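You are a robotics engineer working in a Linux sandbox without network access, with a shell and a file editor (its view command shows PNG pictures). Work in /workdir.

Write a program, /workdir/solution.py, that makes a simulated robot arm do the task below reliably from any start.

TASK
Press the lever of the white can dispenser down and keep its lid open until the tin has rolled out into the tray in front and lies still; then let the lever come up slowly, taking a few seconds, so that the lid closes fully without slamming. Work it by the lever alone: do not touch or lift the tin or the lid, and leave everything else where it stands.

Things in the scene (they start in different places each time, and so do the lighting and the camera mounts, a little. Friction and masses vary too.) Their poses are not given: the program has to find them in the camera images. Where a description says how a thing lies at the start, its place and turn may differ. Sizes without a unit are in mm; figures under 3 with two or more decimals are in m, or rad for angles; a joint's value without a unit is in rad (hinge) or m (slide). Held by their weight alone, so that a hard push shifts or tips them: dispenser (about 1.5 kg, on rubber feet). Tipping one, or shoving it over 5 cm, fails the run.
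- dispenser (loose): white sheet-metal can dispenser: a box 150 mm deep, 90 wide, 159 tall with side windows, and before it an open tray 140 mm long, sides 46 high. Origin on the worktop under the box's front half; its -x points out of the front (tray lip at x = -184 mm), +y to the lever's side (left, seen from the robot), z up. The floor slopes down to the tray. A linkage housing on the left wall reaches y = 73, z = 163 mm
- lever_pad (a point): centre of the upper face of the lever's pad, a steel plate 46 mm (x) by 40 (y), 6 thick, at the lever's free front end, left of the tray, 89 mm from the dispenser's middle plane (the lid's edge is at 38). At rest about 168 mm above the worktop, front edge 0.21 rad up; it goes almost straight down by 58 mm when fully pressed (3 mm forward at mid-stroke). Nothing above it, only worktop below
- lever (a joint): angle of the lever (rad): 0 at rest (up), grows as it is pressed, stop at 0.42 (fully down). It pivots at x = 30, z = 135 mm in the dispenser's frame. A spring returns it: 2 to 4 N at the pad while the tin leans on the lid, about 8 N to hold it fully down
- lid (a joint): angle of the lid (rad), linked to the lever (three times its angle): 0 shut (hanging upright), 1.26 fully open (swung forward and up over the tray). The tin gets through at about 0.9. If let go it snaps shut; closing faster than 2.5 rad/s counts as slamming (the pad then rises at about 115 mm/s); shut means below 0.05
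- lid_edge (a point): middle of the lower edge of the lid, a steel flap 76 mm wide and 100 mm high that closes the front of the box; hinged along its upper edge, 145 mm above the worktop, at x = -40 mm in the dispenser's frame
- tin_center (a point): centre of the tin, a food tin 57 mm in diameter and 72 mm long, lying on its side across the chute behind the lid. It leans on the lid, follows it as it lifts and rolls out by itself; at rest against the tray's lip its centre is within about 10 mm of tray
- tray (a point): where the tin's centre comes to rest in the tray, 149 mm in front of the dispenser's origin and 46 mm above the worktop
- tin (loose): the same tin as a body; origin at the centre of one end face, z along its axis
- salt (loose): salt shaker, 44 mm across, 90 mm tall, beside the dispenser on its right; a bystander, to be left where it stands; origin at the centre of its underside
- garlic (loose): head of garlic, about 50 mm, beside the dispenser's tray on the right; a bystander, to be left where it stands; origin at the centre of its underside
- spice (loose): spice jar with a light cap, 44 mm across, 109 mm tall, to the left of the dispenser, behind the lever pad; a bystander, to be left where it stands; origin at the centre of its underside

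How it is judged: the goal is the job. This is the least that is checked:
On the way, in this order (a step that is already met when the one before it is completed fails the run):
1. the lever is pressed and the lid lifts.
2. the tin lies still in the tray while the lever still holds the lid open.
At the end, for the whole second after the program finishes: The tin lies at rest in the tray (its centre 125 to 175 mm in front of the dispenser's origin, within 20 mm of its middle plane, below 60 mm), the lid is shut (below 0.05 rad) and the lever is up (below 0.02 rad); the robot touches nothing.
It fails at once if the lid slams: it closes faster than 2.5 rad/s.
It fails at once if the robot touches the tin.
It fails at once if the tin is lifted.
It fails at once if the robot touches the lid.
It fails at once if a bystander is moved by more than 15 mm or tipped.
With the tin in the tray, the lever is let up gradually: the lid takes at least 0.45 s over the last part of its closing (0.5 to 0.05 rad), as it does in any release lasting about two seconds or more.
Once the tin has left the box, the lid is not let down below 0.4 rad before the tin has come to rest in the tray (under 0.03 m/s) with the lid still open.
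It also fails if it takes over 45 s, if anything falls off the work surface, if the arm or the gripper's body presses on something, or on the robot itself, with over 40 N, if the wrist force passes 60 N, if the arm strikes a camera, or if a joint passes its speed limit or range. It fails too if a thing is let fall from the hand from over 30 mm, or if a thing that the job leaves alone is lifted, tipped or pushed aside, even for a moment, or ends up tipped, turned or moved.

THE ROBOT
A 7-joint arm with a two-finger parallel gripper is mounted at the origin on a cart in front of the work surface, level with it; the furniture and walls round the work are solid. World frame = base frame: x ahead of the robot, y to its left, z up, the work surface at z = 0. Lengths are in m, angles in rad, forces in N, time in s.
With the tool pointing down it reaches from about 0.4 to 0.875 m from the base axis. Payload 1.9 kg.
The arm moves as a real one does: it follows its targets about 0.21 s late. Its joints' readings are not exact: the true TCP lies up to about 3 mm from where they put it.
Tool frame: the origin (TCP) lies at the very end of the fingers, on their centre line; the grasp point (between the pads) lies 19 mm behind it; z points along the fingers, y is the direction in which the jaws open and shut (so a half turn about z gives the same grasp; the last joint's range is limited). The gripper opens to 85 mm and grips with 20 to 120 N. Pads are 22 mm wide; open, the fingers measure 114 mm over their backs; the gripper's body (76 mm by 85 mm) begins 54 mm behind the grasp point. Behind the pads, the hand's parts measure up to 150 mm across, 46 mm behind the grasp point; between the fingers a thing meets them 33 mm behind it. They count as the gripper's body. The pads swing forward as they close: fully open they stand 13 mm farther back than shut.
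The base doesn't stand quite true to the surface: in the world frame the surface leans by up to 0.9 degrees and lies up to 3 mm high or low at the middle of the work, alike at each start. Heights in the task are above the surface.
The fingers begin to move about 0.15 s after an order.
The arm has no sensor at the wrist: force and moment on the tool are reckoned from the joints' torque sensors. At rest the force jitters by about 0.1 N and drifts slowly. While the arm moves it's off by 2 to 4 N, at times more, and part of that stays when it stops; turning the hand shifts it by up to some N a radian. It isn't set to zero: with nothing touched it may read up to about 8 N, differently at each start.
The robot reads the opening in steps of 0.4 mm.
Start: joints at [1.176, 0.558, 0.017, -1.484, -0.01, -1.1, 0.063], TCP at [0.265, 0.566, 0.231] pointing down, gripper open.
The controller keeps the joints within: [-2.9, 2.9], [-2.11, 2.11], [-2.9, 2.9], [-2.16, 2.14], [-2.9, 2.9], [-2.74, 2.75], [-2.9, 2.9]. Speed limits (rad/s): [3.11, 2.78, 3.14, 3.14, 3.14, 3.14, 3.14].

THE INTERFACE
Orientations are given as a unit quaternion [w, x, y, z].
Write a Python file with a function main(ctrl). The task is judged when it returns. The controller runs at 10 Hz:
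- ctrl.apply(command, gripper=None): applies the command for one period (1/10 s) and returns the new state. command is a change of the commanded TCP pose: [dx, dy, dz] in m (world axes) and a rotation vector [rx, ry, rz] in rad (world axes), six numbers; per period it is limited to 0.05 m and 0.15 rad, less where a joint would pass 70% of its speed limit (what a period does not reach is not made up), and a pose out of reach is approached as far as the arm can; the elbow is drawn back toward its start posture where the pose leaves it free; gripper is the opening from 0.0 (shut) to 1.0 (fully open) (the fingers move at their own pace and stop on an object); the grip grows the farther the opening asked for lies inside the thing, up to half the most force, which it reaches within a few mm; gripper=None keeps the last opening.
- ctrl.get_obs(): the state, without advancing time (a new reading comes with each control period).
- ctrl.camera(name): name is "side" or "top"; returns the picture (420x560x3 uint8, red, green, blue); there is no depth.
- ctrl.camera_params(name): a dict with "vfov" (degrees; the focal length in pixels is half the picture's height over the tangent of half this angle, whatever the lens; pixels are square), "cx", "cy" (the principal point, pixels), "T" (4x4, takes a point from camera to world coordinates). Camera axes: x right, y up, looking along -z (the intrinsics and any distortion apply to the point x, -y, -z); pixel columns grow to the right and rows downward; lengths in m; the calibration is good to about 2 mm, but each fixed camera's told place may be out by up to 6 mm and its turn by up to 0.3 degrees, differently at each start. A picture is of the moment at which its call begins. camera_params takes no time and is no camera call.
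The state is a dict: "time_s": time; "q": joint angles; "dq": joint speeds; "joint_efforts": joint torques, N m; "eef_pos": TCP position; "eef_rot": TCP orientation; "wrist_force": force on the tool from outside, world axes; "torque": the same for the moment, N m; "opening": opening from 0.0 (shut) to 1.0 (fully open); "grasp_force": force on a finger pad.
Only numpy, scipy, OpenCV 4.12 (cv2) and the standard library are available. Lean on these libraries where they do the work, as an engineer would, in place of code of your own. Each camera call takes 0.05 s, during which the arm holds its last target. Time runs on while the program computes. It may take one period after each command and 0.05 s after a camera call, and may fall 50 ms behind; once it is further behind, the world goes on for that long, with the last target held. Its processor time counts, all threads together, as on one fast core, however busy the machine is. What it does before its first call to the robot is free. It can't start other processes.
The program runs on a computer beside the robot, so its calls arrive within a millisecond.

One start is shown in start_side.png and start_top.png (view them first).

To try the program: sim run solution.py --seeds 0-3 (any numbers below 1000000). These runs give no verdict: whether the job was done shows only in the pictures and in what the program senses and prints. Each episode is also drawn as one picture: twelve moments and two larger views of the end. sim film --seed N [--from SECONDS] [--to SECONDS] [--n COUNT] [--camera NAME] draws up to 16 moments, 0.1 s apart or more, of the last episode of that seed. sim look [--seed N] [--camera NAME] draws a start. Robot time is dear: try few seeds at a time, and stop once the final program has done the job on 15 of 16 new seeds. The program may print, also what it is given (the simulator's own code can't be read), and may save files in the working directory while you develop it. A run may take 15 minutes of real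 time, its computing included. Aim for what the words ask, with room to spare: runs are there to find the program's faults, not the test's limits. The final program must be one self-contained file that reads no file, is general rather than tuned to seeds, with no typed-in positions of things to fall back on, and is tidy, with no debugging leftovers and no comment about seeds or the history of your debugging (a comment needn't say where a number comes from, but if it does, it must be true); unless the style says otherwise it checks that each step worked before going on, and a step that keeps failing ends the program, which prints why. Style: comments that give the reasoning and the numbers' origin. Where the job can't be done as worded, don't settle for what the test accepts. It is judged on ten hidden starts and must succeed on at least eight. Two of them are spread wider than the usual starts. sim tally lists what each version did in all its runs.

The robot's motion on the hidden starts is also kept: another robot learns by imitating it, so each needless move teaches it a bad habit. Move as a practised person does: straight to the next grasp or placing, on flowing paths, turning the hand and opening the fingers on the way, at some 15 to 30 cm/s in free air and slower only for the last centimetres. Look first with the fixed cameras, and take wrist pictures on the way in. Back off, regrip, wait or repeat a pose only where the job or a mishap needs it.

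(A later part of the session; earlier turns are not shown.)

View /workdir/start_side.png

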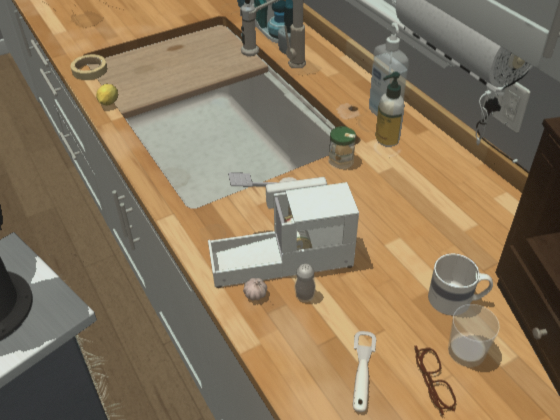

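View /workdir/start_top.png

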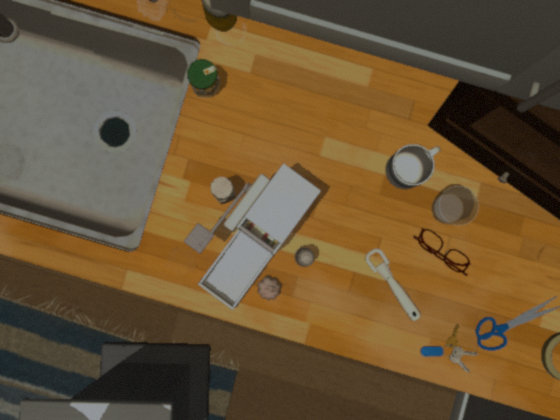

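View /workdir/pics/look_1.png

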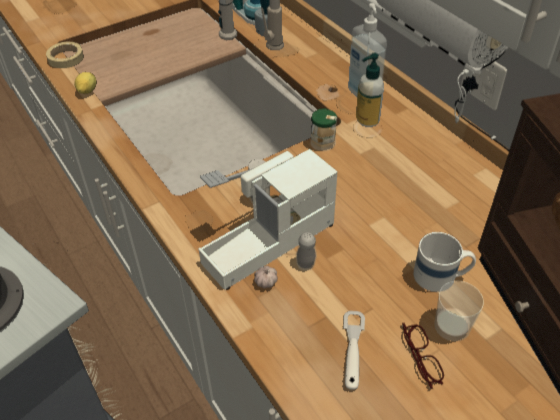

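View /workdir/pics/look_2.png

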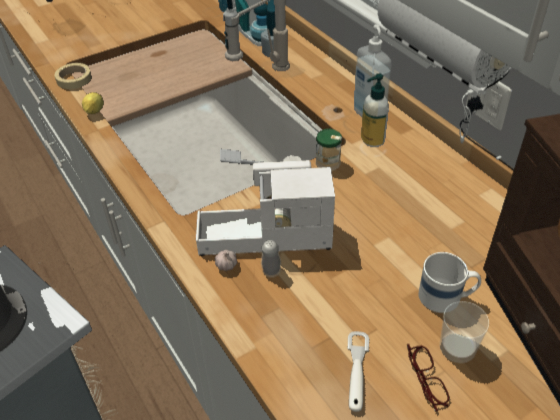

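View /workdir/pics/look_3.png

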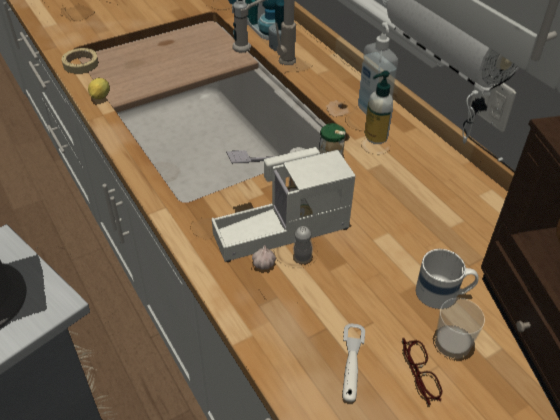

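```bash
cd /workdir; mkdir -p data; cat > probe.py <<'E'
import numpy as np, pickle, time
def main(ctrl):
    d={n:(ctrl.camera(n),ctrl.camera_params(n)) for n in("top","side")}
    d['obs']=ctrl.get_obs()
    k=int(abs(d['top'][1]['T'][0][3])*1e9)%1000000
    pickle.dump(d,open(f'/workdir/data/c_{k}.pkl','wb'))
    print(k)
    np.set_printoptions(precision=4,suppress=True)
    print(d['top'][1],d['side'][1],d['obs'])
E
sim run probe.py --seeds 0-1; ls data
```

```text
seed 0: ran (1.4 s)
  peaks (forces smoothed over 0.04 s; joint_speed as a share of its limit): {'wrist_N': 0.1, 'joint_speed': 0.0}
  printed:
    990187
    {'vfov': 34.34858447085526, 'cx': 265.6941547700948, 'cy': 209.35968446315124, 'T': array([[ 0.0027,  0.9982, -0.0606,  0.479 ],
           [-1.    ,  0.0031,  0.0063, -0.3033],
           [ 0.0065,  0.0606,  0.9981,  1.4314],
           [ 0.    ,  0.    ,  0.    ,  1.    ]])} {'vfov': 36.18225676365007, 'cx': 284.51258450539893, 'cy': 202.8640754279363, 'T': array([[ 0.6506,  0.5356, -0.5384, -0.1673],
           [-0.7593,  0.4482, -0.4717, -0.9596],
           [-0.0114,  0.7157,  0.6983,  1.0352],
           [ 0.    ,  0.    ,  0.    ,  1.    ]])} {'time_s': 0.1, 'q': array([ 1.1762,  0.5582,  0.0174, -1.4848, -0.0102, -1.0996,  0.0626]), 'dq': array([ 0.0008, -0.0083, -0.0009,  0.0002,  0.0014, -0.0002, -0.0001]), 'joint_efforts': array([  1.1245, -73.4745,  -1.765 ,  20.1331,  -0.3458,  -0.5958,
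            -0.0955]), 'eef_pos': array([0.2648, 0.5658, 0.2308]), 'eef_rot': array([ 0.0002,  0.8438,  0.5367, -0.0004]), 'wrist_force': array([ 1.9785,  1.2992, -2.3379]), 'torque': array([ 0.1505, -0.4443, -0.1332]), 'grasp_force': 0.0, 'opening': 1.0001053864168619}
seed 1: ran (1.4 s)
  peaks (forces smoothed over 0.04 s; joint_speed as a share of its limit): {'wrist_N': 0.1, 'joint_speed': 0.0}
  printed:
    784834
    {'vfov': 34.34858447085526, 'cx': 265.6941547700948, 'cy': 209.35968446315124, 'T': array([[-0.0193,  0.9992, -0.0361,  0.4788],
           [-0.9998, -0.0189,  0.0115, -0.314 ],
           [ 0.0108,  0.0363,  0.9993,  1.427 ],
           [ 0.    ,  0.    ,  0.    ,  1.    ]])} {'vfov': 36.18225676365007, 'cx': 284.51258450539893, 'cy': 202.8640754279363, 'T': array([[ 0.6581,  0.5431, -0.5216, -0.1498],
           [-0.7529,  0.4743, -0.4562, -0.9545],
           [-0.0004,  0.6929,  0.721 ,  1.0584],
           [ 0.    ,  0.    ,  0.    ,  1.    ]])} {'time_s': 0.1, 'q': array([ 1.1762,  0.5582,  0.0174, -1.4848, -0.0102, -1.0996,  0.0626]), 'dq': array([ 0.0006, -0.0096,  0.0006,  0.0002, -0.0003,  0.0004, -0.0003]), 'joint_efforts': array([  0.9062, -72.4449,  -1.6423,  21.612 ,  -0.7875,   0.5673,
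            -0.162 ]), 'eef_pos': array([0.2648, 0.5658, 0.2308]), 'eef_rot': array([ 0.0002,  0.8438,  0.5367, -0.0004]), 'wrist_force': array([-0.3639, -2.9241, -0.7859]), 'torque': array([-0.1061,  0.0527, -0.1372]), 'grasp_force': 0.0, 'opening': 1.0001053864168619}
2 run
c_784834.pkl
c_990187.pkl
```

```bash
cd /workdir; sed -i '/print(d\[/d' probe.py; mv data/c_990187.pkl data/s0.pkl; mv data/c_784834.pkl data/s1.pkl; sim run probe.py --seeds 2-15 > out.txt; python3 - <<'E'
import re,os,pickle,cv2,numpy as np
t=open('out.txt').read()
for s,k in re.findall(r'seed (\d+):.*?printed:\s+(\d+)',t,re.S): os.rename(f'data/c_{k}.pkl',f'data/s{s}.pkl')
ims=[pickle.load(open(f'data/s{s}.pkl','rb')) for s in range(16)]
for n,(x,y) in dict(top=(130,110),side=(150,100)).items():
    M=np.vstack([np.hstack([cv2.resize(ims[4*r+c][n][0][y:y+240,x:x+260,::-1],None,fx=1.6,fy=1.6,interpolation=cv2.INTER_CUBIC) for c in range(4)]) for r in range(4)])
    cv2.imwrite(f'pics/m_{n}.png',M)
E
ls pics
```

View /workdir/pics/m_top.png

View /workdir/pics/m_side.png

```text
look_1.png
look_2.png
look_3.png
m_side.png
m_top.png
```

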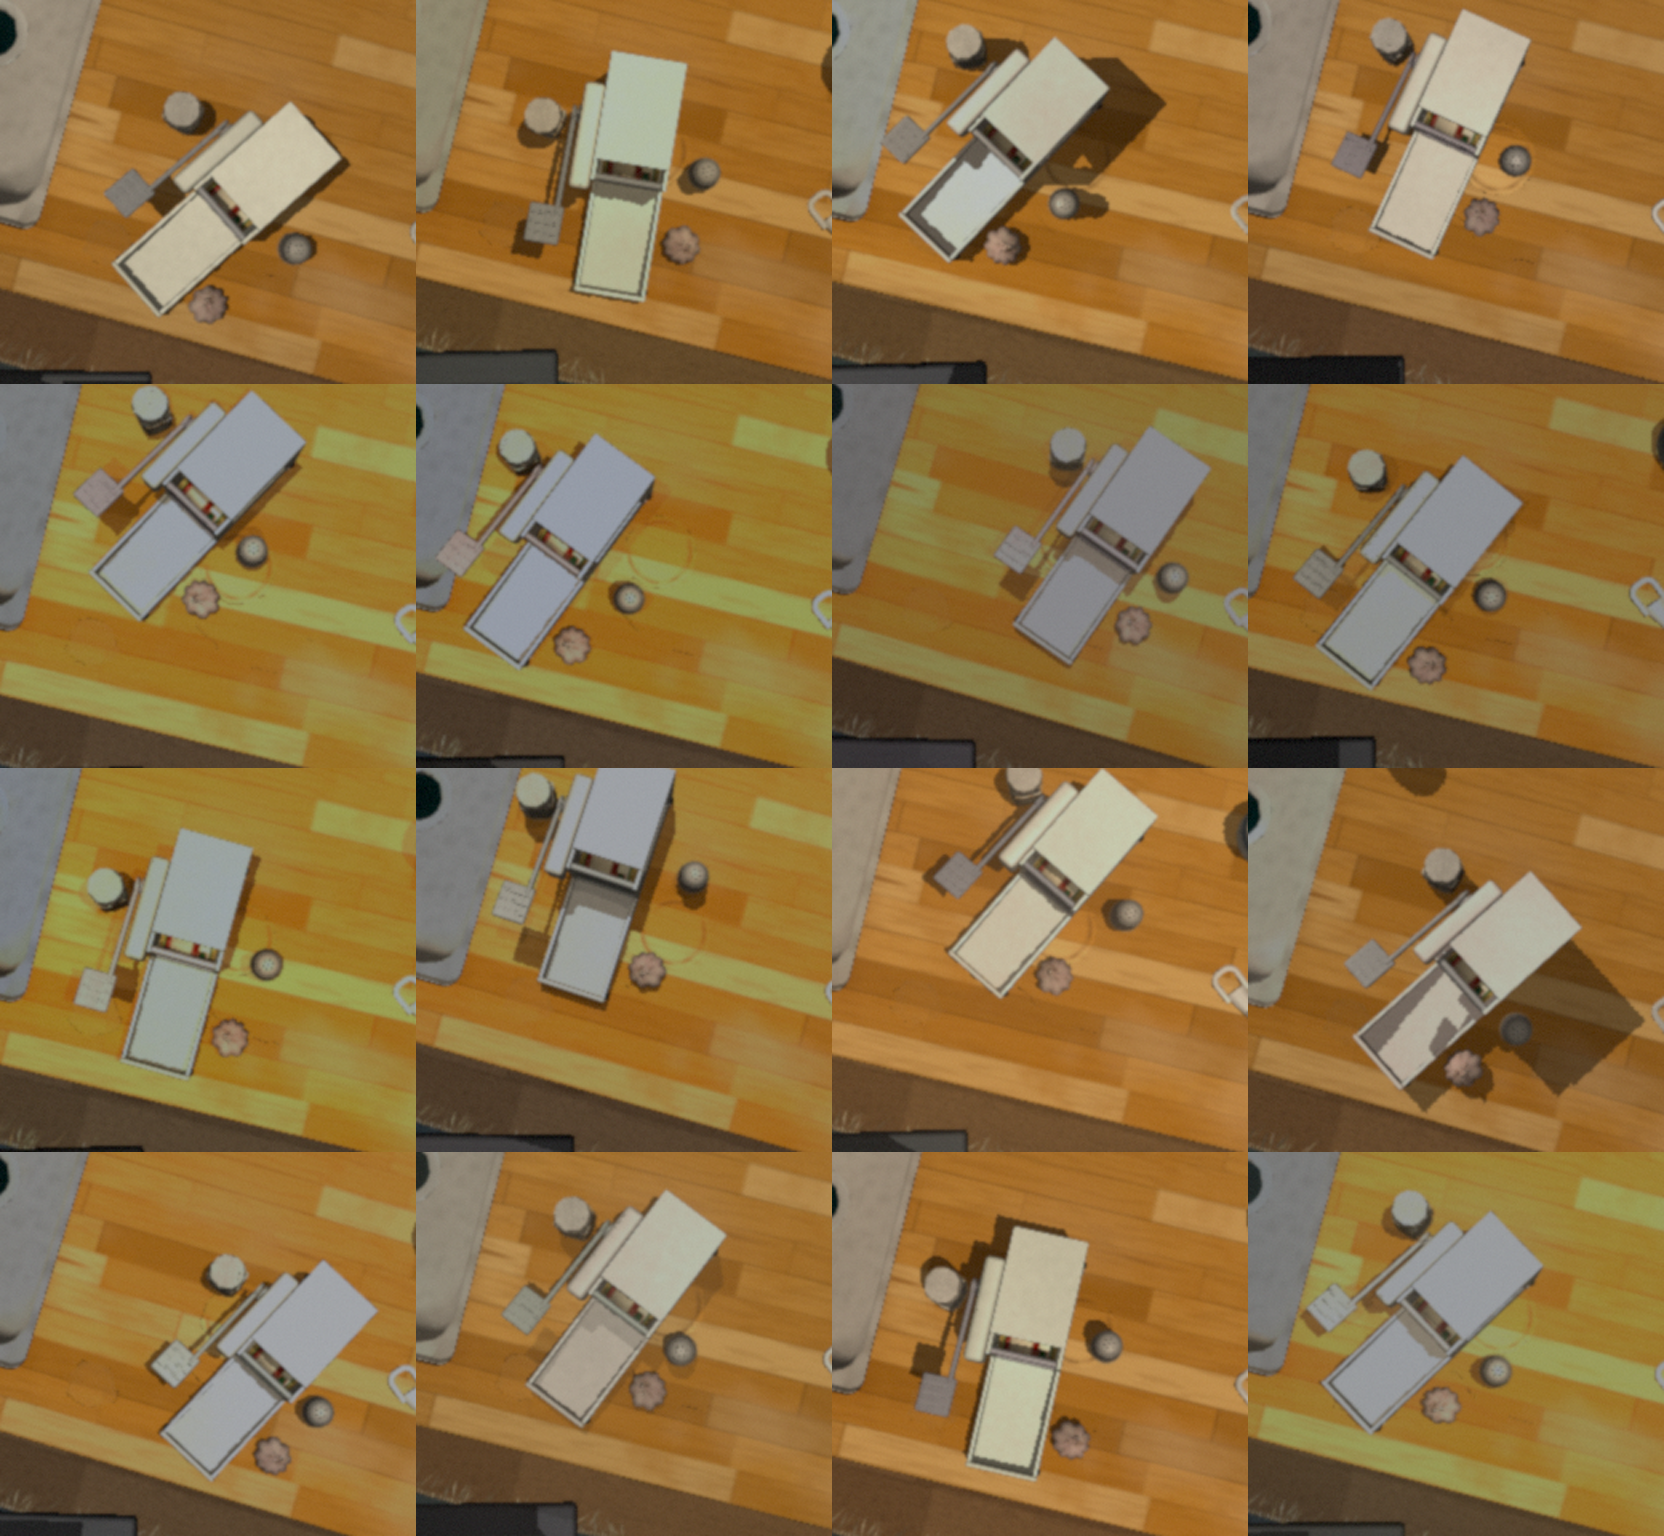

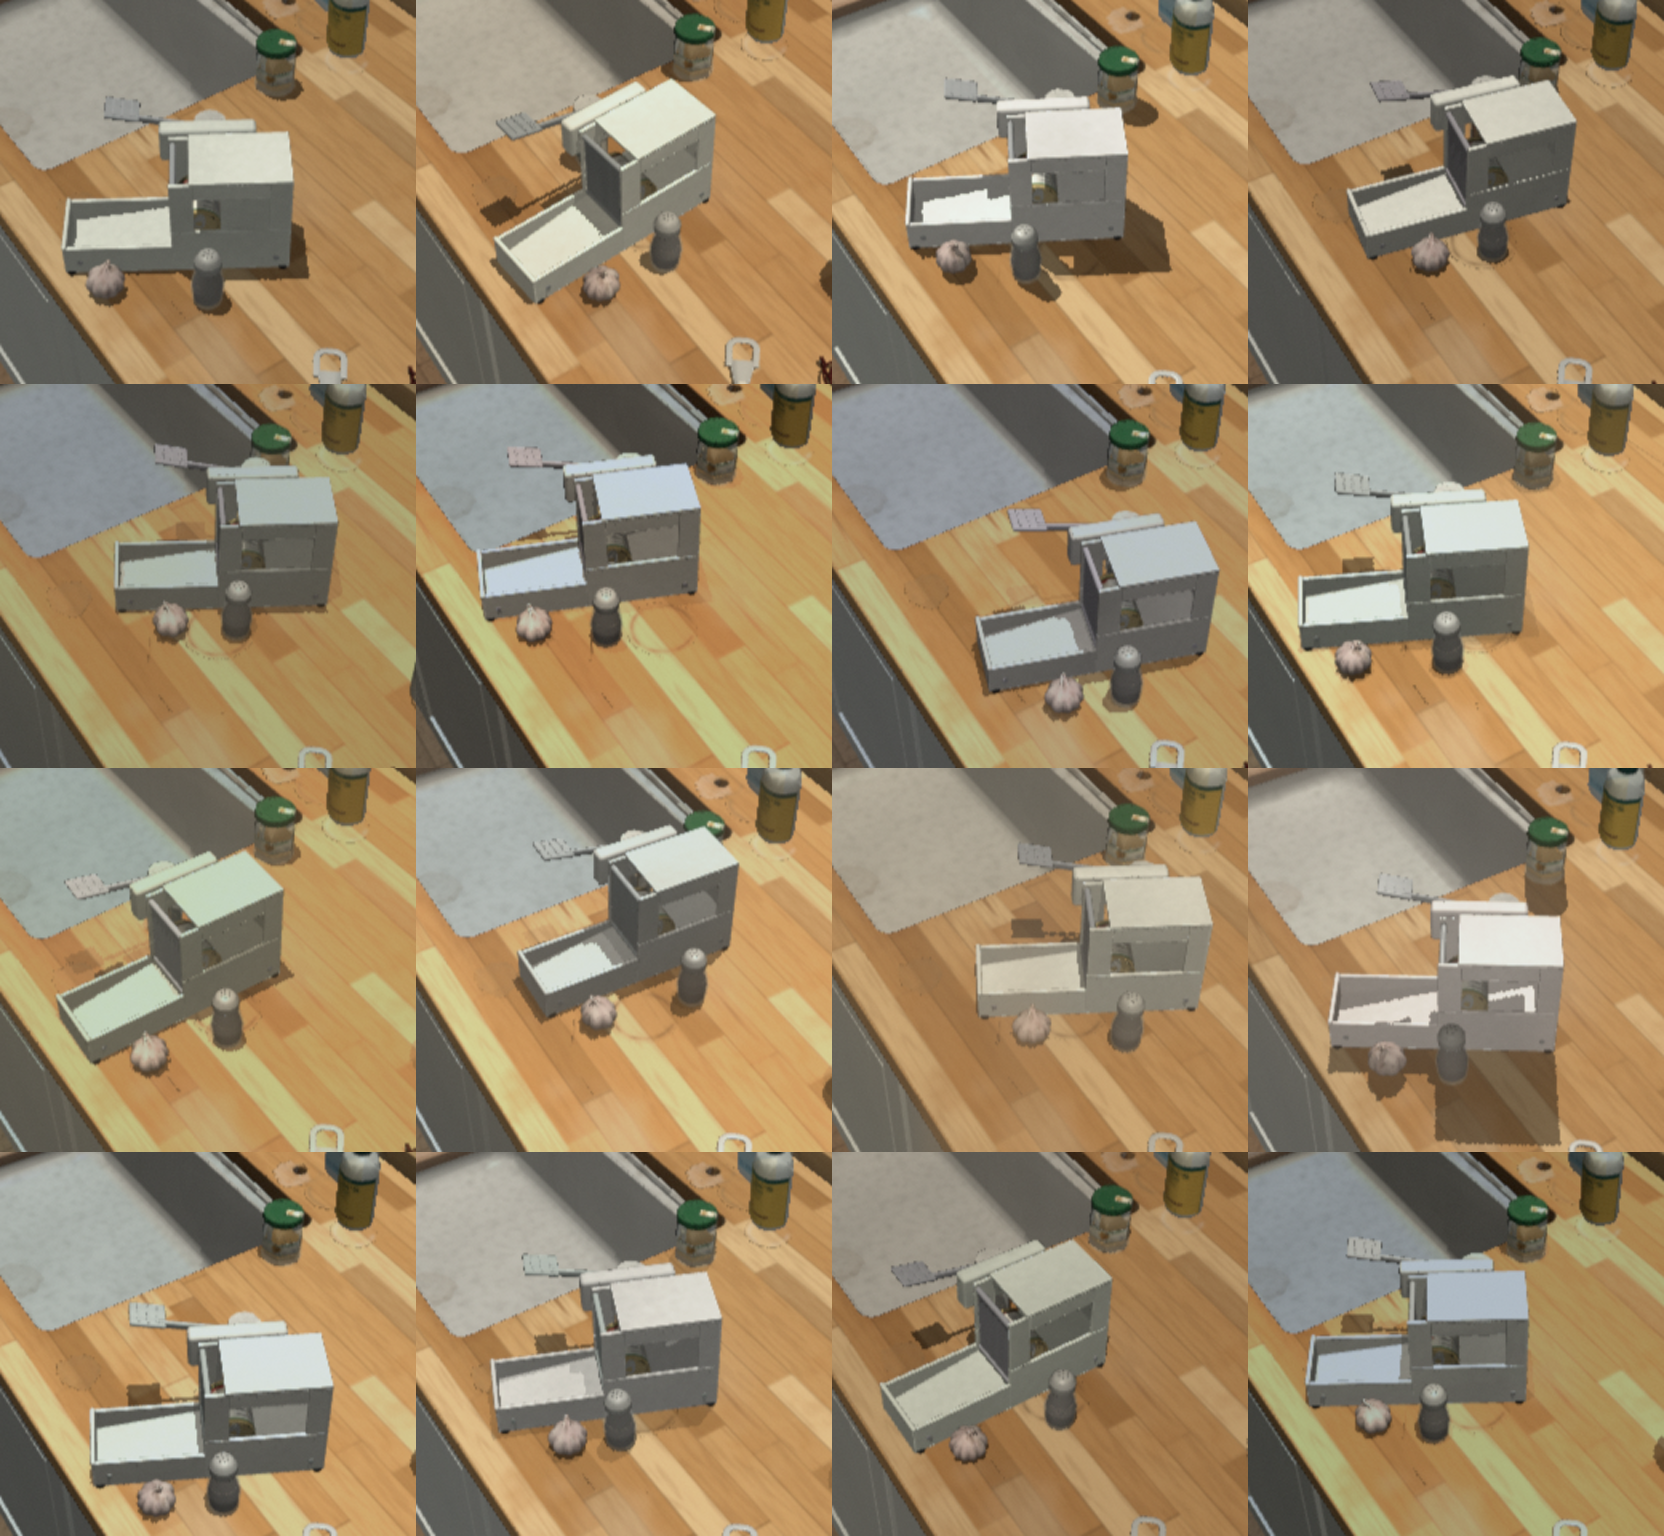

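```bash
cd /workdir; cat > v0.py <<'E'
import numpy as np,cv2,pickle,time
def load(s): return pickle.load(open(f'data/s{s}.pkl','rb'))
def proj(p,P):
    T=np.array(p['T']); c=(P-T[:3,3])@T[:3,:3]; f=210/np.tan(np.radians(p['vfov'])/2)
    return np.stack([p['cx']+f*c[...,0]/-c[...,2],p['cy']+f*c[...,1]/c[...,2]],-1)
def back(p,uv,z):
    T=np.array(p['T']);f=210/np.tan(np.radians(p['vfov'])/2)
    d=T[:3,:3]@[(uv[0]-p['cx'])/f,-(uv[1]-p['cy'])/f,-1]; return T[:3,3]+d*(z-T[2,3])/d[2]
if __name__=='__main__':
    d=load(1)
    a=cv2.resize(d['top'][0][130:310,180:320,::-1],None,fx=6,fy=6,interpolation=cv2.INTER_CUBIC)
    b=cv2.resize(d['side'][0][130:310,185:355,::-1],None,fx=6,fy=6,interpolation=cv2.INTER_CUBIC)
    cv2.imwrite('pics/z.png',np.hstack([a,b]))
    R=[]
    for s in (0,2,5,6,11,14):
        d=load(s); R.append(np.vstack([cv2.cvtColor(d[n][0],cv2.COLOR_RGB2HSV)[...,1] for n in('top','side')]))
    cv2.imwrite('pics/sat.png',np.vstack([np.hstack(R[:3]),np.hstack(R[3:])]))
E
python3 v0.py
```

View /workdir/pics/z.png

View /workdir/pics/sat.png

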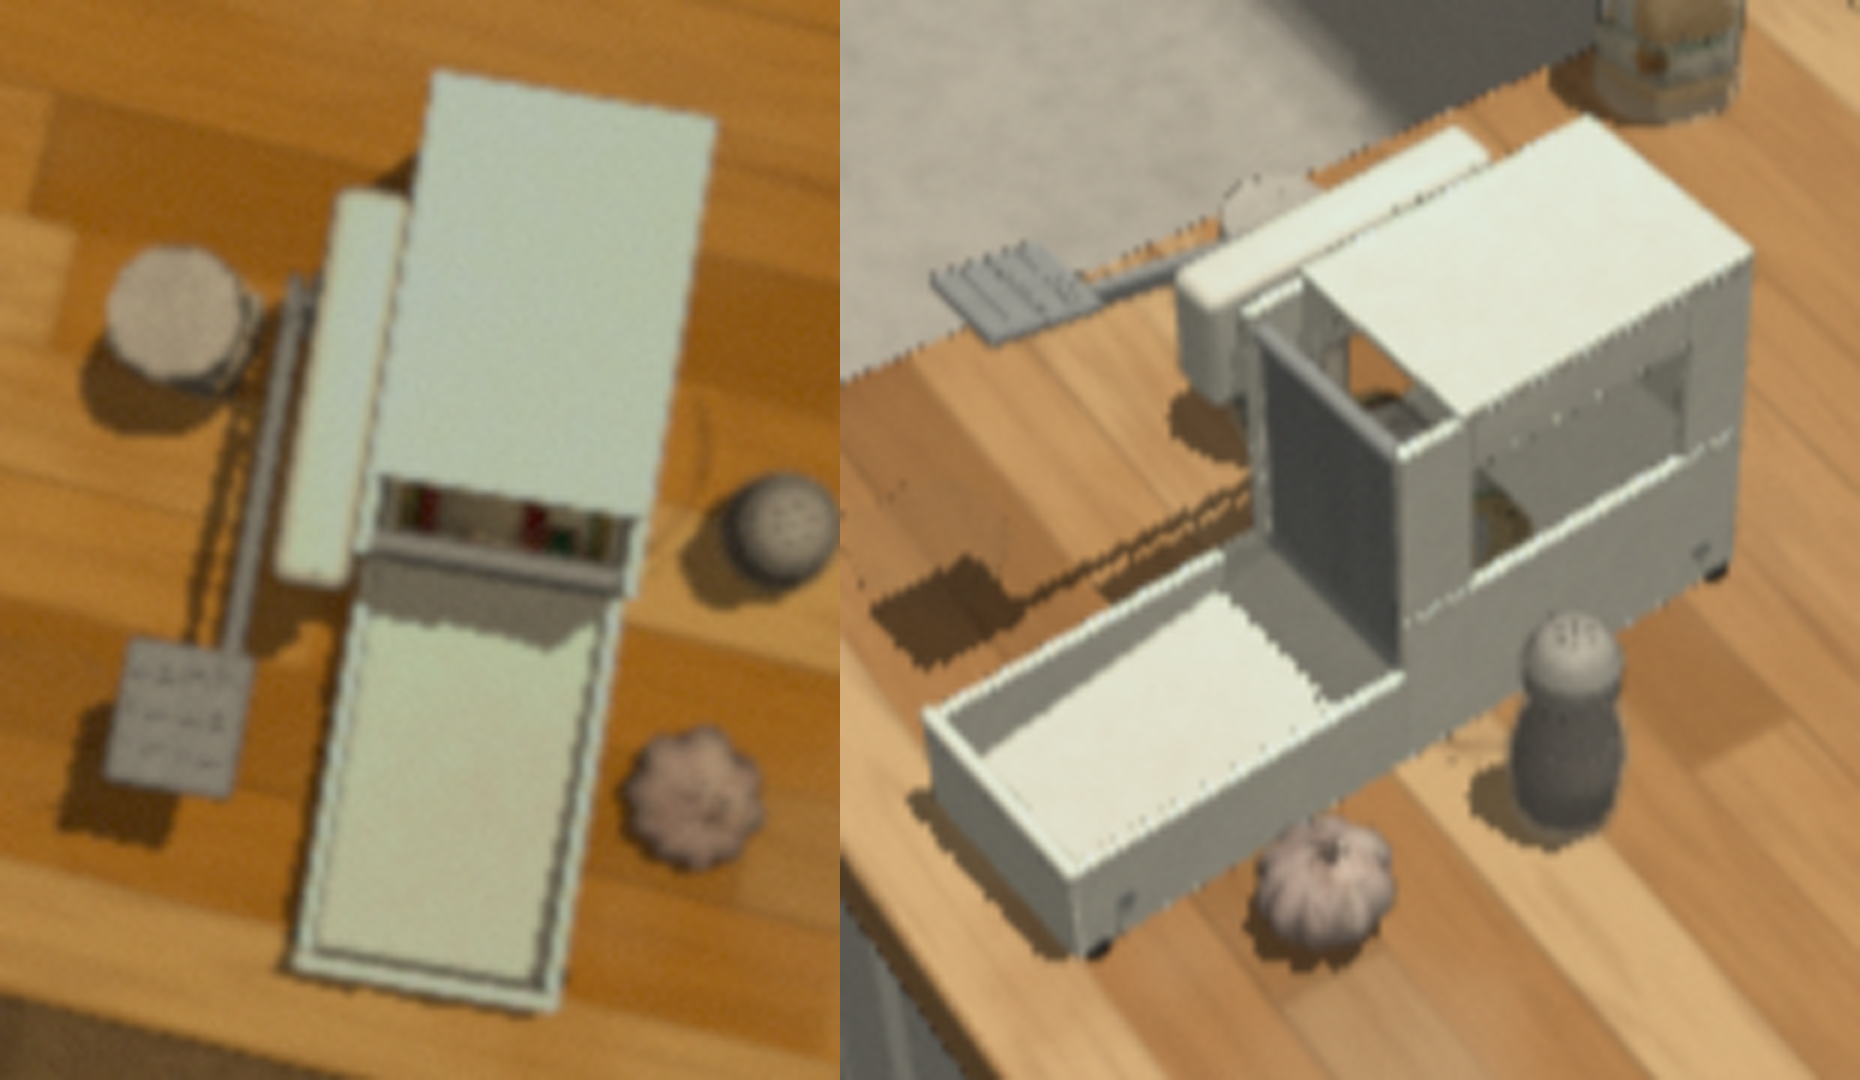

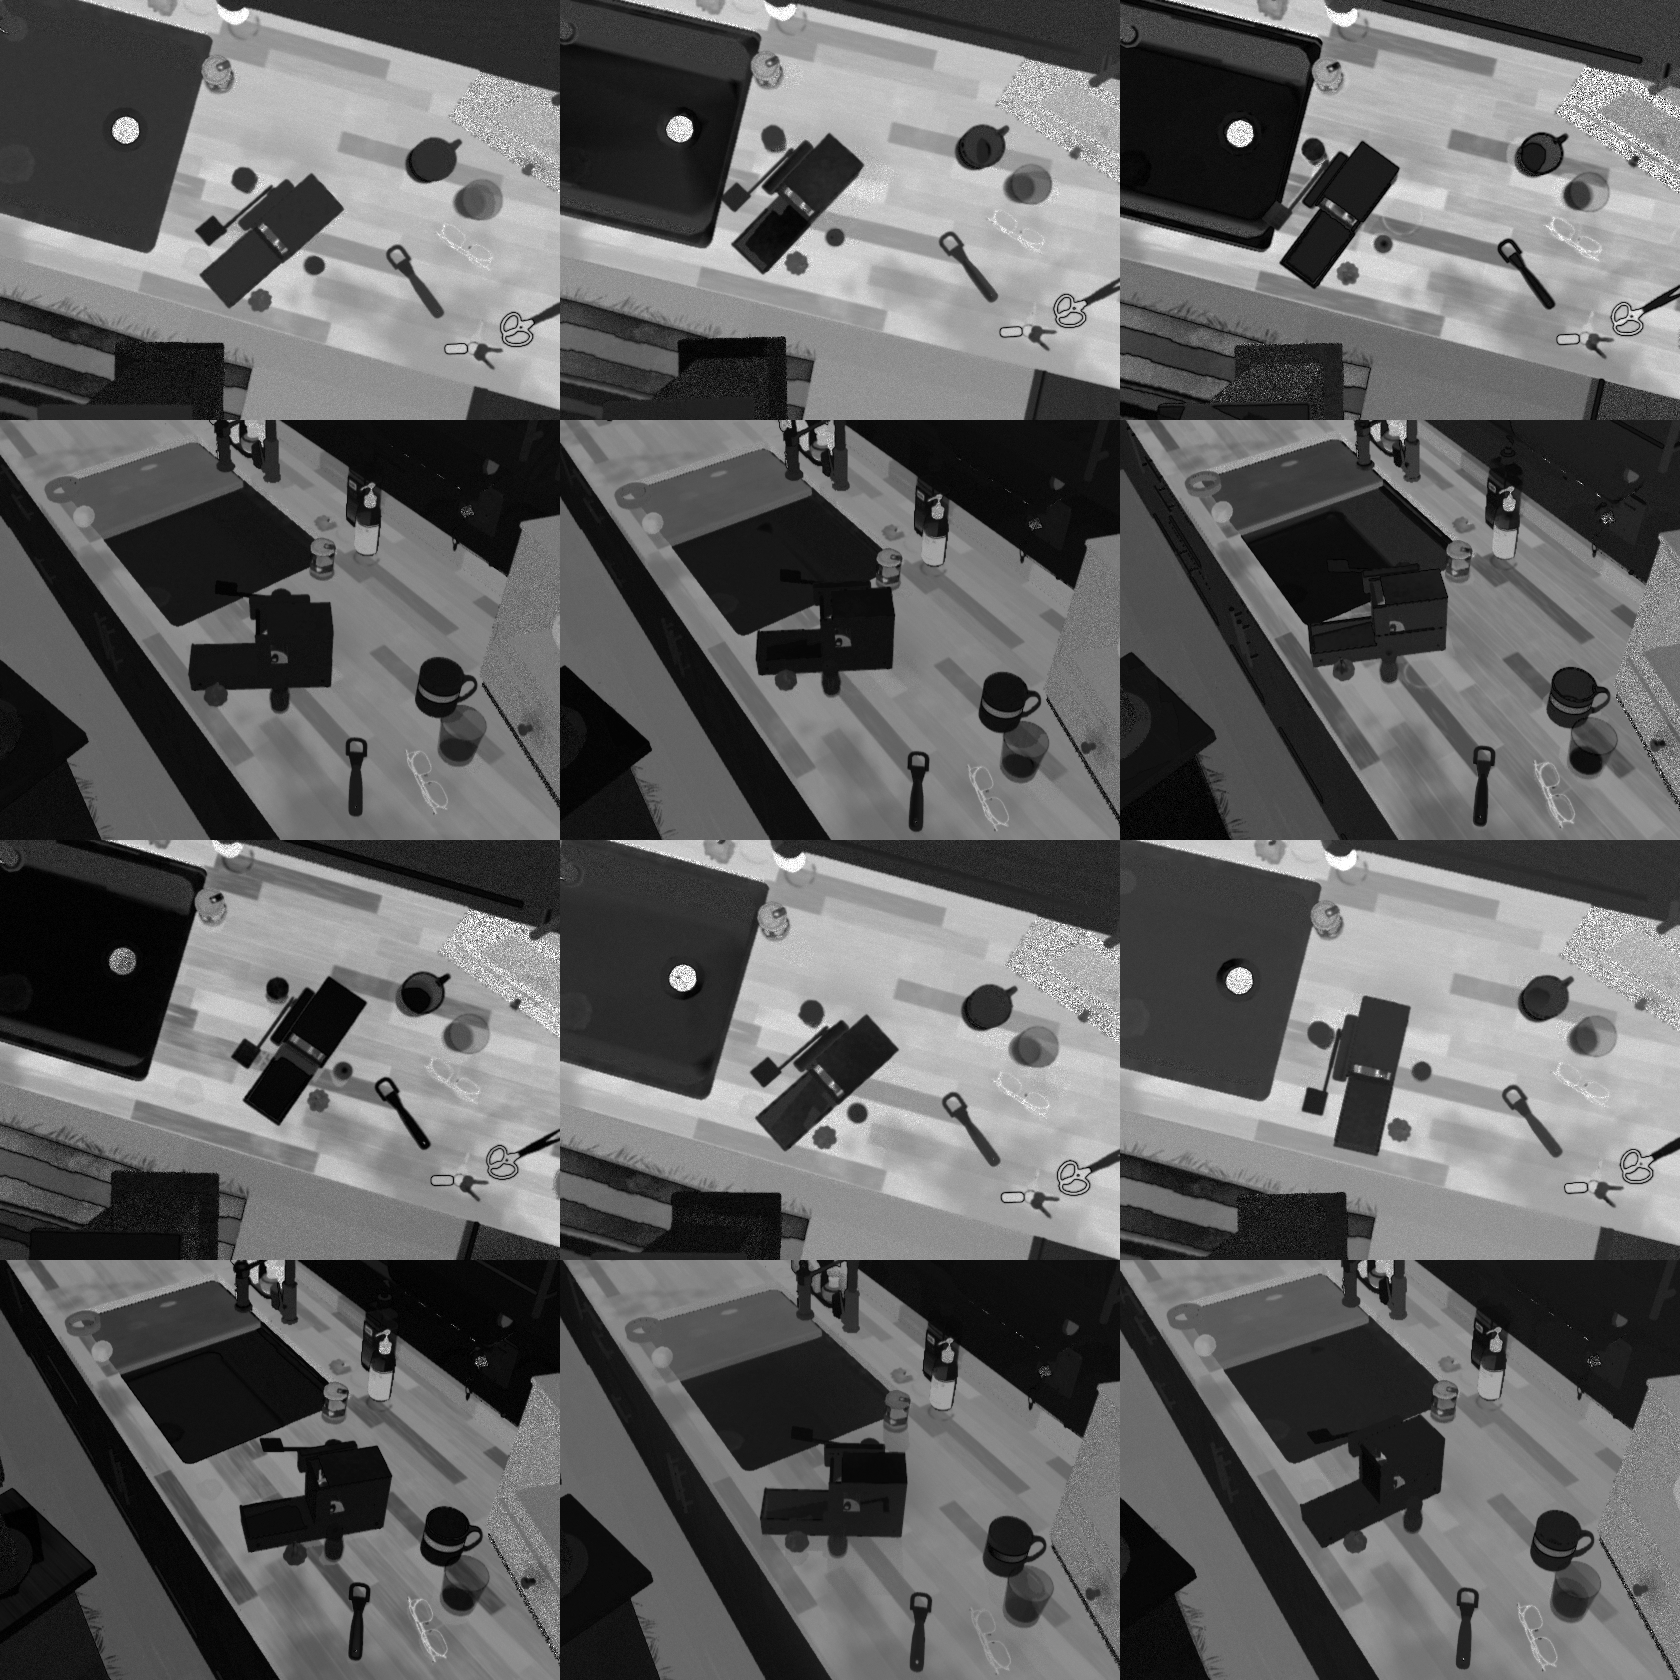

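```bash
cd /workdir; cat > vis.py <<'E'
import cv2
import numpy as np
from scipy.ndimage import map_coordinates
from scipy.optimize import least_squares
from scipy.spatial.transform import Rotation

cv2.setNumThreads(1)
PIVOT = np.array([0.030, 0.089, 0.135])
LEVER_REST = 0.21
LEVER_ARM = 0.139
def pad_point(lever, along=0.0, across=0.0):
    a = LEVER_REST - lever
    r = LEVER_ARM + along
    return PIVOT + [-r*np.cos(a)+0.004*np.sin(a), across, r*np.sin(a)+0.004*np.cos(a)]
def box(x, y, z):
    return np.array([[a, b, c] for a in x for b in y for c in z])
BOX = box((-0.044, 0.106), (-0.045, 0.045), (0.006, 0.159))
TRAY = box((-0.184, -0.044), (-0.045, 0.045), (0.006, 0.046))
HOUSING = box((-0.052, 0.066), (0.045, 0.073), (0.120, 0.163))
PAD = np.array([pad_point(0, a, b) - [0,0,c] for a in (-0.023, 0.023) for b in (-0.02, 0.02) for c in (0,.006)])
PARTS = (BOX, TRAY, HOUSING, PAD)

def to_world(pose, points):
    c, s = np.cos(pose[3]), np.sin(pose[3])
    return points @ np.array([[c, s, 0], [-s, c, 0], [0, 0, 1]]) + pose[:3]

class Camera:
    def __init__(self, params):
        self.T = np.array(params["T"])
        self.focal = 210 / np.tan(np.radians(params["vfov"]) / 2)
        self.centre = np.array([params["cx"], params["cy"]])
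        self.shift = np.zeros(2)
    def project(self, points):
        p = (points - self.T[:3, 3]) @ self.T[:3, :3]
        return self.centre + self.shift + self.focal * p[..., :2] * [-1, 1] / p[..., 2:]

def sample(image, uv):
    return map_coordinates(image, [uv[..., 1], uv[..., 0]], order=1, mode="nearest")

def saturation(image):
    return cv2.cvtColor(image, cv2.COLOR_RGB2HSV)[..., 1].astype(np.float32) / 255

def coarse_pose(camera, image):
    cell, height, half = 0.006, 0.10, 36
    xs, ys = np.arange(0.15, 1.05, cell), np.arange(-0.95, 0.35, cell)
    grid = np.stack(np.broadcast_arrays(xs[None], ys[:, None], height), -1)
    white = np.clip((0.55 - saturation(image)) / 0.2, 0, 1)
    white = cv2.remap(white, camera.project(grid).astype(np.float32), None, cv2.INTER_LINEAR)
    best = (-np.inf, None)
    for yaw in np.radians(np.arange(-180, 180, 5)):
        shape = np.zeros((2*half+1,)*2, np.uint8)
        for part in PARTS:
            xy = to_world(np.array([0,0,0,yaw]), part)[:, :2] / cell + half
            cv2.fillConvexPoly(shape, cv2.convexHull(np.round(xy).astype(np.int32)), 1)
        ring = cv2.dilate(shape, np.ones((7, 7), np.uint8)) - shape
        template = (shape / shape.sum() - ring / ring.sum()).astype(np.float32)
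        _, score, _, (i, j) = cv2.minMaxLoc(cv2.matchTemplate(white, template, cv2.TM_CCORR))
        if score > best[0]:
            best = (score, np.array([xs[i+half], ys[j+half], 0, yaw]))
    return best

def outline(camera, pose):
    corners = [camera.project(to_world(pose, part)).astype(np.float32) for part in PARTS]
    hulls = [cv2.convexHull(uv, returnPoints=False)[:, 0] for uv in corners]
    points, normals = [], []
    for part, uv, hull in zip(PARTS, corners, hulls):
        for i, j in zip(hull, np.roll(hull, -1)):
            d = uv[j]-uv[i]; length = np.linalg.norm(d)
            n = np.array([d[1], -d[0]]) / length
            for t in np.arange(2, length-2, 2.5) / length:
                outside = uv[i] + t*d + 2*n
                if all(cv2.pointPolygonTest(c[h], outside.tolist(), False) < 0 for c, h in zip(corners, hulls)):
                    points.append(part[i] + t*(part[j]-part[i])); normals.append(n)
    return np.array(points), np.array(normals)

def find_edges(camera, sat, pose, reach):
    points, normals = outline(camera, pose)
    uv = camera.project(to_world(pose, points))
    steps = np.arange(-reach, reach+.01, 0.25)
    line = uv[:, None] + steps[:, None]*normals[:, None]
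    rise = sample(sat, line+normals[:, None]) - sample(sat, line-normals[:, None])
    found = rise.max(1) > 0.10
    edge = uv + steps[rise.argmax(1), None]*normals
    return points[found], normals[found], edge[found], len(points)

def locate(cameras, images):
    score, pose = coarse_pose(cameras[0], images[0])
    sats = [saturation(i) for i in images]
    x = np.r_[pose, np.zeros(4)]
    for reach in (10, 5, 2.5):
        edges = [find_edges(c, s, x[:4], reach) for c, s in zip(cameras, sats)]
        def misfit(x):
            out=[]
            for c, shift, (p, n, e, _) in zip(cameras, x[4:].reshape(2,2), edges):
                c.shift = shift
                out.append(((c.project(to_world(x[:4], p)) - e)*n).sum(1))
            return out
        x = least_squares(lambda x: np.concatenate(misfit(x)+[x[4:]/2.5*.5,[x[2]/0.003*.5]]), x, loss="soft_l1", f_scale=1.0, x_scale=[.002]*3+[.02]+[1]*4).x
        res = misfit(x)
    return x, score, [(np.abs(r)<1.2).sum()/e[3] for r,e in zip(res,edges)], edges,res
E
cat > t1.py <<'E'
from vis import *
from v0 import load
import time
np.set_printoptions(precision=3,suppress=True,linewidth=150)
tiles=[]
for s in range(16):
    d=load(s); cams=[Camera(d[n][1]) for n in('top','side')]; ims=[d[n][0] for n in('top','side')]
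    t=time.process_time(); x,sc,fr,E,res=locate(cams,ims); t=time.process_time()-t
    print(s,x,round(sc,2),np.array(fr),round(t,2),to_world(x[:4],pad_point(0)))
    if s in(0,1,5):
        row=[]
        for c,im in zip(cams,ims):
            o=(c.project(to_world(x[:4],np.array([-.04,.02,.08])))-90).astype(int)
            a=cv2.resize(im[o[1]:o[1]+180,o[0]:o[0]+180,::-1],None,fx=4,fy=4,interpolation=cv2.INTER_CUBIC)
            for p in c.project(to_world(x[:4],outline(c,x[:4])[0])): cv2.circle(a,tuple(np.round((p-o+.5)*4-.5).astype(int).tolist()),1,(255,0,0),-1)
            row.append(a)
        tiles.append(np.vstack(row))
cv2.imwrite('pics/z.png',np.hstack(tiles))
E
python3 t1.py
```

View /workdir/pics/z.png

```text
0 [ 0.518 -0.356  0.021 -0.842 -4.96  -1.105 -5.581  8.583] 0.8 [0.831 0.585] 0.18 [ 0.514 -0.218  0.189]
1 [ 0.544 -0.338  0.018 -0.184 -4.803  3.178  1.144  8.453] 0.81 [0.821 0.749] 0.15 [ 0.457 -0.232  0.185]
2 [ 0.578 -0.299  0.023 -0.784 -4.031 -0.411 -4.426  4.521] 0.74 [0.825 0.642] 0.14 [ 0.567 -0.162  0.191]
3 [ 0.609 -0.32   0.018 -0.436 -0.736  4.434 -3.214  7.674] 0.8 [0.82  0.597] 0.16 [ 0.551 -0.195  0.186]
4 [ 0.634 -0.35   0.008 -0.794 -8.913  1.07  -4.871  0.734] 0.75 [0.843 0.672] 0.16 [ 0.624 -0.213  0.176]
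5 [ 0.554 -0.258  0.018 -0.649 -1.876 -5.995  2.077  2.32 ] 0.66 [0.737 0.557] 0.16 [ 0.524 -0.123  0.186]
6 [ 0.572 -0.44   0.01  -0.586 -5.769  3.899 -6.92   0.416] 0.74 [0.847 0.823] 0.18 [ 0.534 -0.308  0.178]
7 [ 0.521 -0.316  0.013 -0.689 -2.858 -2.633 -3.091  3.244] 0.82 [0.836 0.622] 0.16 [ 0.496 -0.181  0.181]
8 [ 0.557 -0.313  0.017 -0.297 -4.322  2.673 -1.279  7.267] 0.77 [0.843 0.648] 0.16 [ 0.482 -0.198  0.184]
9 [ 0.65  -0.291  0.018 -0.303 -4.35   2.099 -9.213  8.38 ] 0.73 [0.828 0.624] 0.18 [ 0.576 -0.175  0.186]
10 [ 0.625 -0.384  0.015 -0.747 -5.951  3.228 -8.906  3.75 ] 0.75 [0.836 0.667] 0.18 [ 0.609 -0.247  0.183]
11 [ 0.521 -0.36   0.016 -0.826 -5.995  1.737 -3.384 -0.372] 0.8 [0.837 0.647] 0.17 [ 0.515 -0.222  0.184]
12 [ 0.5   -0.427  0.011 -0.725 -5.835 -0.464 -5.472  3.263] 0.76 [0.846 0.805] 0.16 [ 0.48  -0.291  0.179]
13 [ 0.563 -0.335  0.02  -0.668 -3.846 -0.581 -3.631  8.302] 0.79 [0.842 0.662] 0.16 [ 0.535 -0.2    0.188]
14 [ 0.55  -0.304  0.022 -0.24  -3.126  3.8   -2.211 10.808] 0.78 [0.838 0.648] 0.15 [ 0.469 -0.193  0.19 ]
15 [ 0.555 -0.317  0.013 -0.816 -8.831  1.668 -6.451  4.105] 0.7 [0.837 0.651] 0.15 [ 0.548 -0.179  0.181]
```

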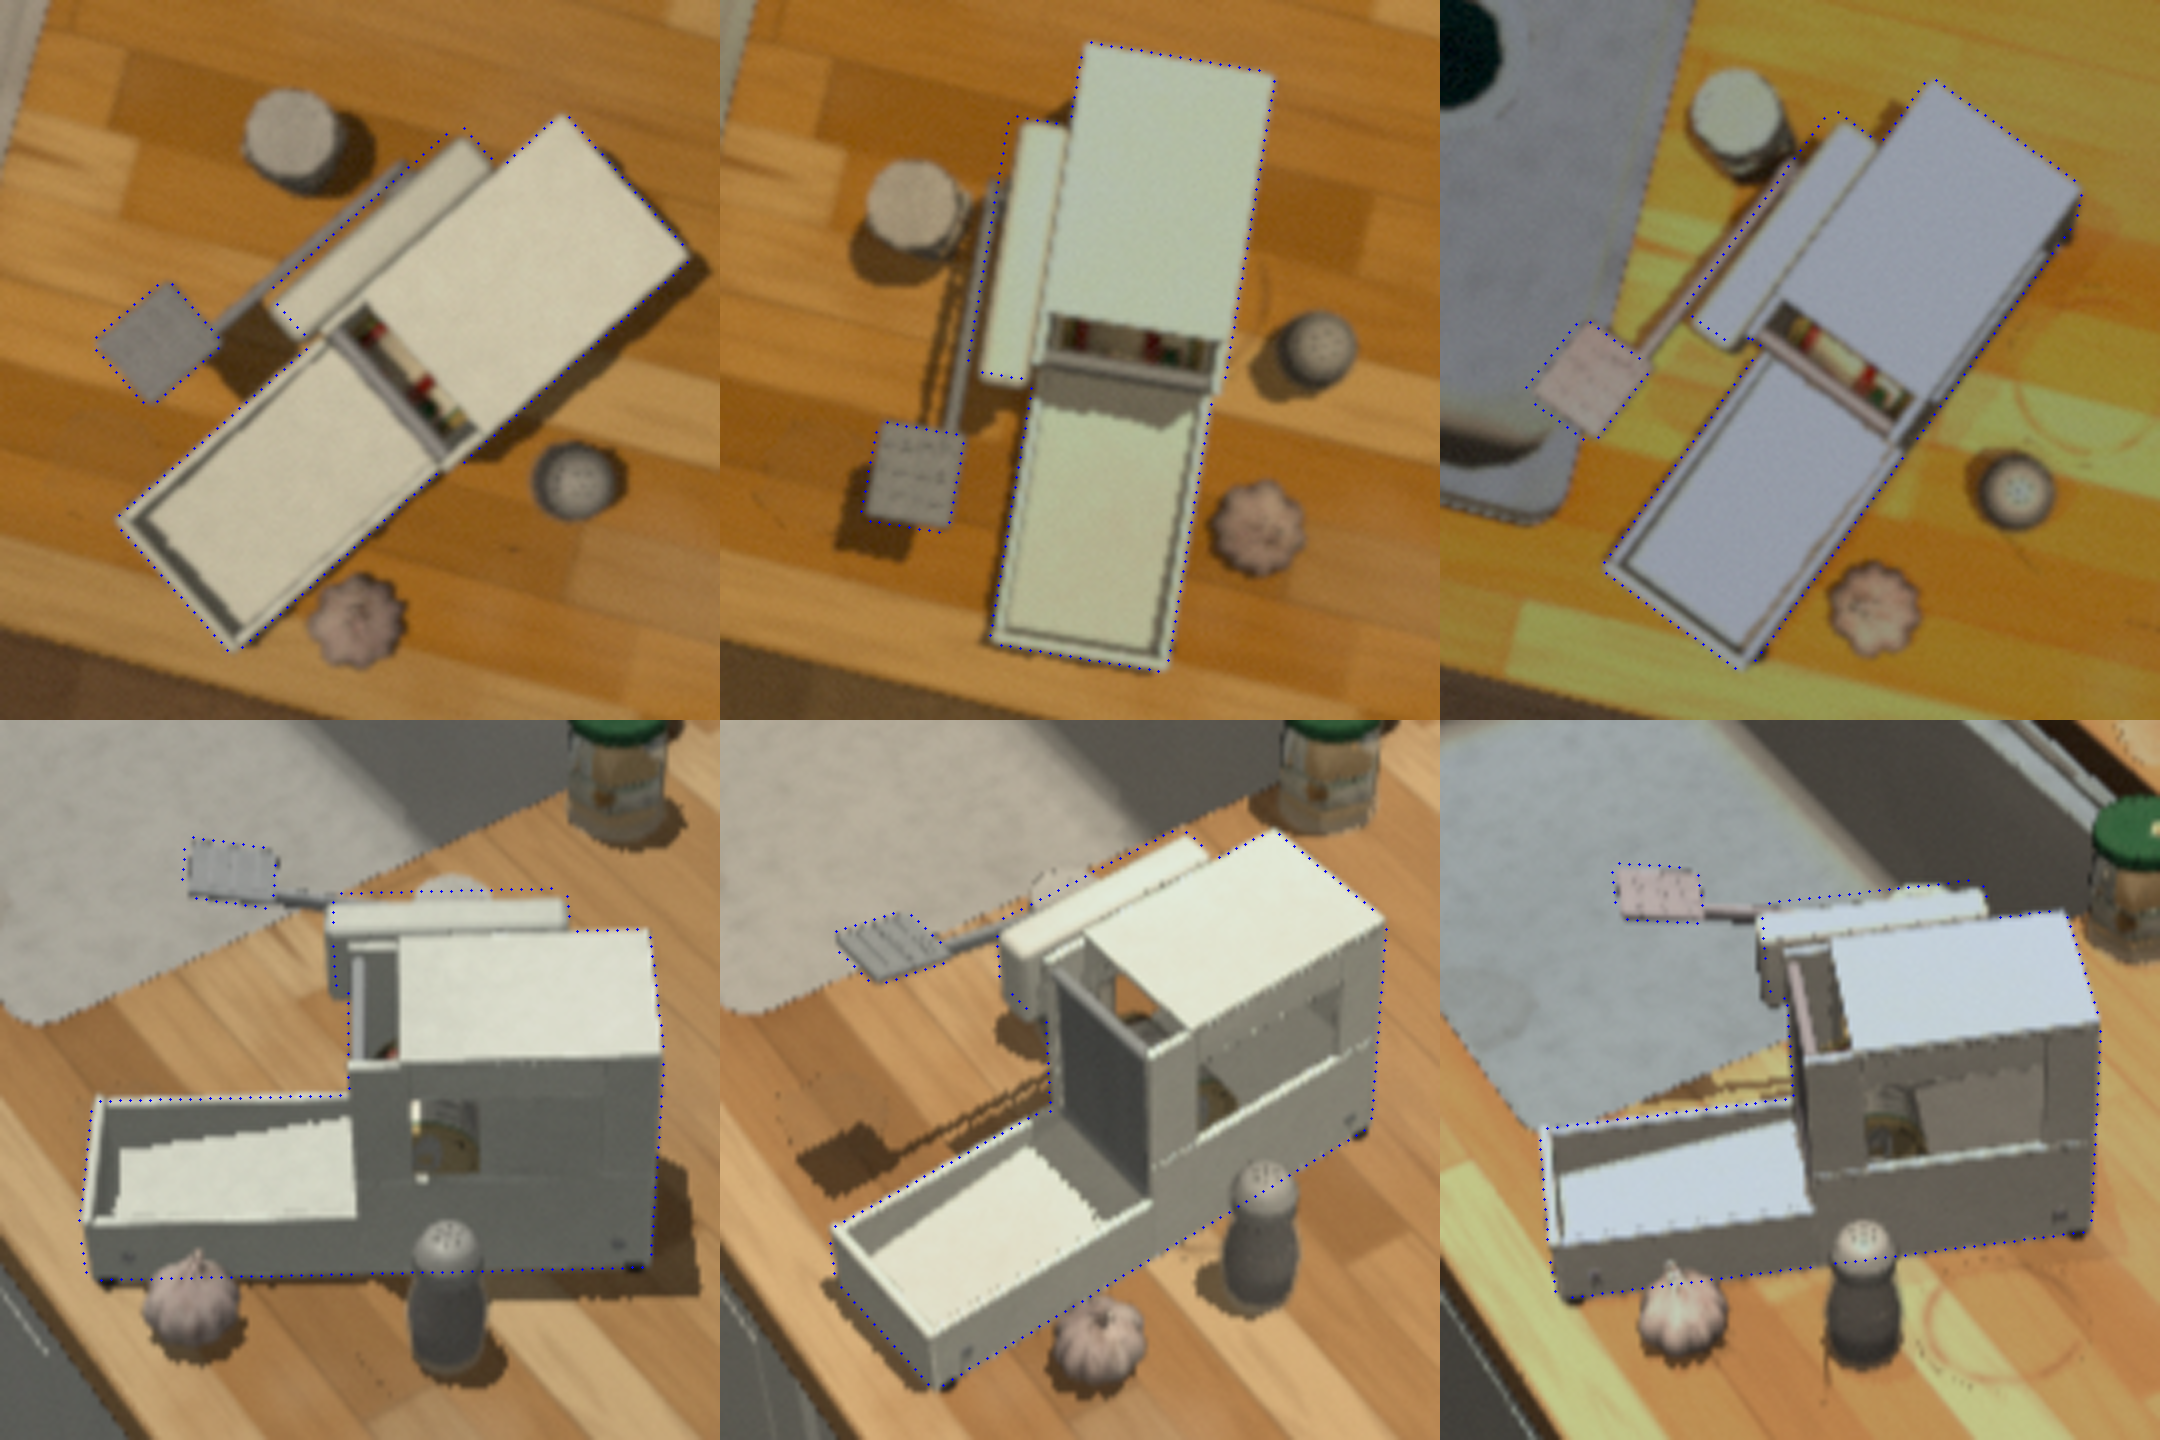

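```bash
cd /workdir; python3 - <<'E'
s=open('vis.py').read()
s=s.replace("box((-0.052, 0.066), (0.045, 0.073), (0.120, 0.163))","box((-0.053, 0.064), (0.045, 0.067), (0.112, 0.163))")
s=s[:s.index("def locate")]+'''def locate(cameras, images):
    score, pose = coarse_pose(cameras[0], images[0])
    sats = [saturation(i) for i in images]
    x = np.r_[pose, np.zeros(6)]
    for reach in (10, 5, 2.5):
        edges = [find_edges(c, s, x[:4], reach) for c, s in zip(cameras, sats)]
        def misfit(x):
            out=[]
            for c, (du,dv,swell), (p, n, e, _) in zip(cameras, x[4:].reshape(2,3), edges):
                c.shift = np.array([du,dv])
                out.append(((c.project(to_world(x[:4], p)) - e)*n).sum(1)+swell)
            return out
        def cost(x):
            r=np.concatenate(misfit(x))
            return np.r_[0.5*r/(1+r*r)**.25, x[4:]/2.5, x[2]/0.003]
        x = least_squares(cost, x, x_scale=[.002]*3+[.02]+[1]*6).x
        res = misfit(x)
    return x, score, [(np.abs(r)<1.2).sum()/e[3] for r,e in zip(res,edges)], edges,res
'''
open('vis.py','w').write(s)
E
python3 t1.py
```

```text
0 [ 0.517 -0.347  0.    -0.84  -0.436 -1.99   0.85  -2.187  3.165  0.85 ] 0.79 [0.932 0.755] 0.25 [ 0.513 -0.21   0.168]
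1 [ 0.541 -0.336  0.001 -0.183 -3.307  1.025  0.563  3.028  2.544  0.638] 0.81 [0.948 0.796] 0.22 [ 0.454 -0.229  0.169]
2 [ 0.58  -0.29   0.002 -0.783  0.118 -0.724  0.362 -1.775  0.027  0.765] 0.71 [0.842 0.656] 0.22 [ 0.568 -0.153  0.17 ]
3 [ 0.602 -0.319  0.001 -0.436 -0.189  0.379  0.502 -0.403  0.963  0.479] 0.79 [0.952 0.634] 0.2 [ 0.545 -0.194  0.169]
4 [ 0.634 -0.337  0.    -0.793 -1.976 -0.245  0.207  0.208  0.962  0.611] 0.72 [0.964 0.706] 0.18 [ 0.623 -0.2    0.168]
5 [ 0.565 -0.255  0.001 -0.649 -0.865 -0.898  0.243 -0.97   0.081  0.75 ] 0.63 [0.872 0.553] 0.19 [ 0.535 -0.121  0.169]
6 [ 0.567 -0.428  0.003 -0.583  0.426  0.66   0.417 -0.528 -0.829  0.528] 0.73 [0.984 0.842] 0.17 [ 0.528 -0.296  0.17 ]
7 [ 0.524 -0.31   0.001 -0.689  0.329 -1.358  0.486 -1.84   1.196  0.661] 0.79 [0.974 0.699] 0.18 [ 0.499 -0.174  0.169]
8 [ 0.554 -0.308  0.    -0.297 -1.739  0.568  0.588  1.386  2.396  0.649] 0.78 [0.958 0.672] 0.18 [ 0.479 -0.192  0.168]
9 [ 0.643 -0.282  0.001 -0.302  0.119 -2.921  0.29  -3.666  2.932  0.562] 0.72 [0.892 0.632] 0.21 [ 0.569 -0.166  0.169]
10 [ 0.618 -0.372  0.001 -0.746 -0.184 -1.486  0.407 -2.028 -0.113  0.759] 0.74 [0.94  0.789] 0.2 [ 0.601 -0.236  0.169]
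11 [ 0.522 -0.349  0.002 -0.825 -0.064  1.983  0.62   0.463 -1.768  0.785] 0.78 [0.969 0.739] 0.19 [ 0.516 -0.211  0.17 ]
12 [ 0.497 -0.419  0.001 -0.724 -1.2   -1.917  0.49  -1.218  1.509  0.472] 0.75 [0.951 0.827] 0.19 [ 0.478 -0.283  0.169]
13 [ 0.562 -0.329  0.001 -0.666 -1.16  -1.713  0.563 -1.432  2.716  0.796] 0.77 [0.953 0.719] 0.19 [ 0.534 -0.194  0.169]
14 [ 0.543 -0.301  0.001 -0.24  -1.954  0.003  0.701  0.908  2.74   0.597] 0.77 [0.943 0.673] 0.2 [ 0.463 -0.19   0.169]
15 [ 0.552 -0.303  0.001 -0.816 -1.833 -0.945  0.223 -0.551  2.079  0.661] 0.68 [0.891 0.674] 0.18 [ 0.544 -0.165  0.169]
```

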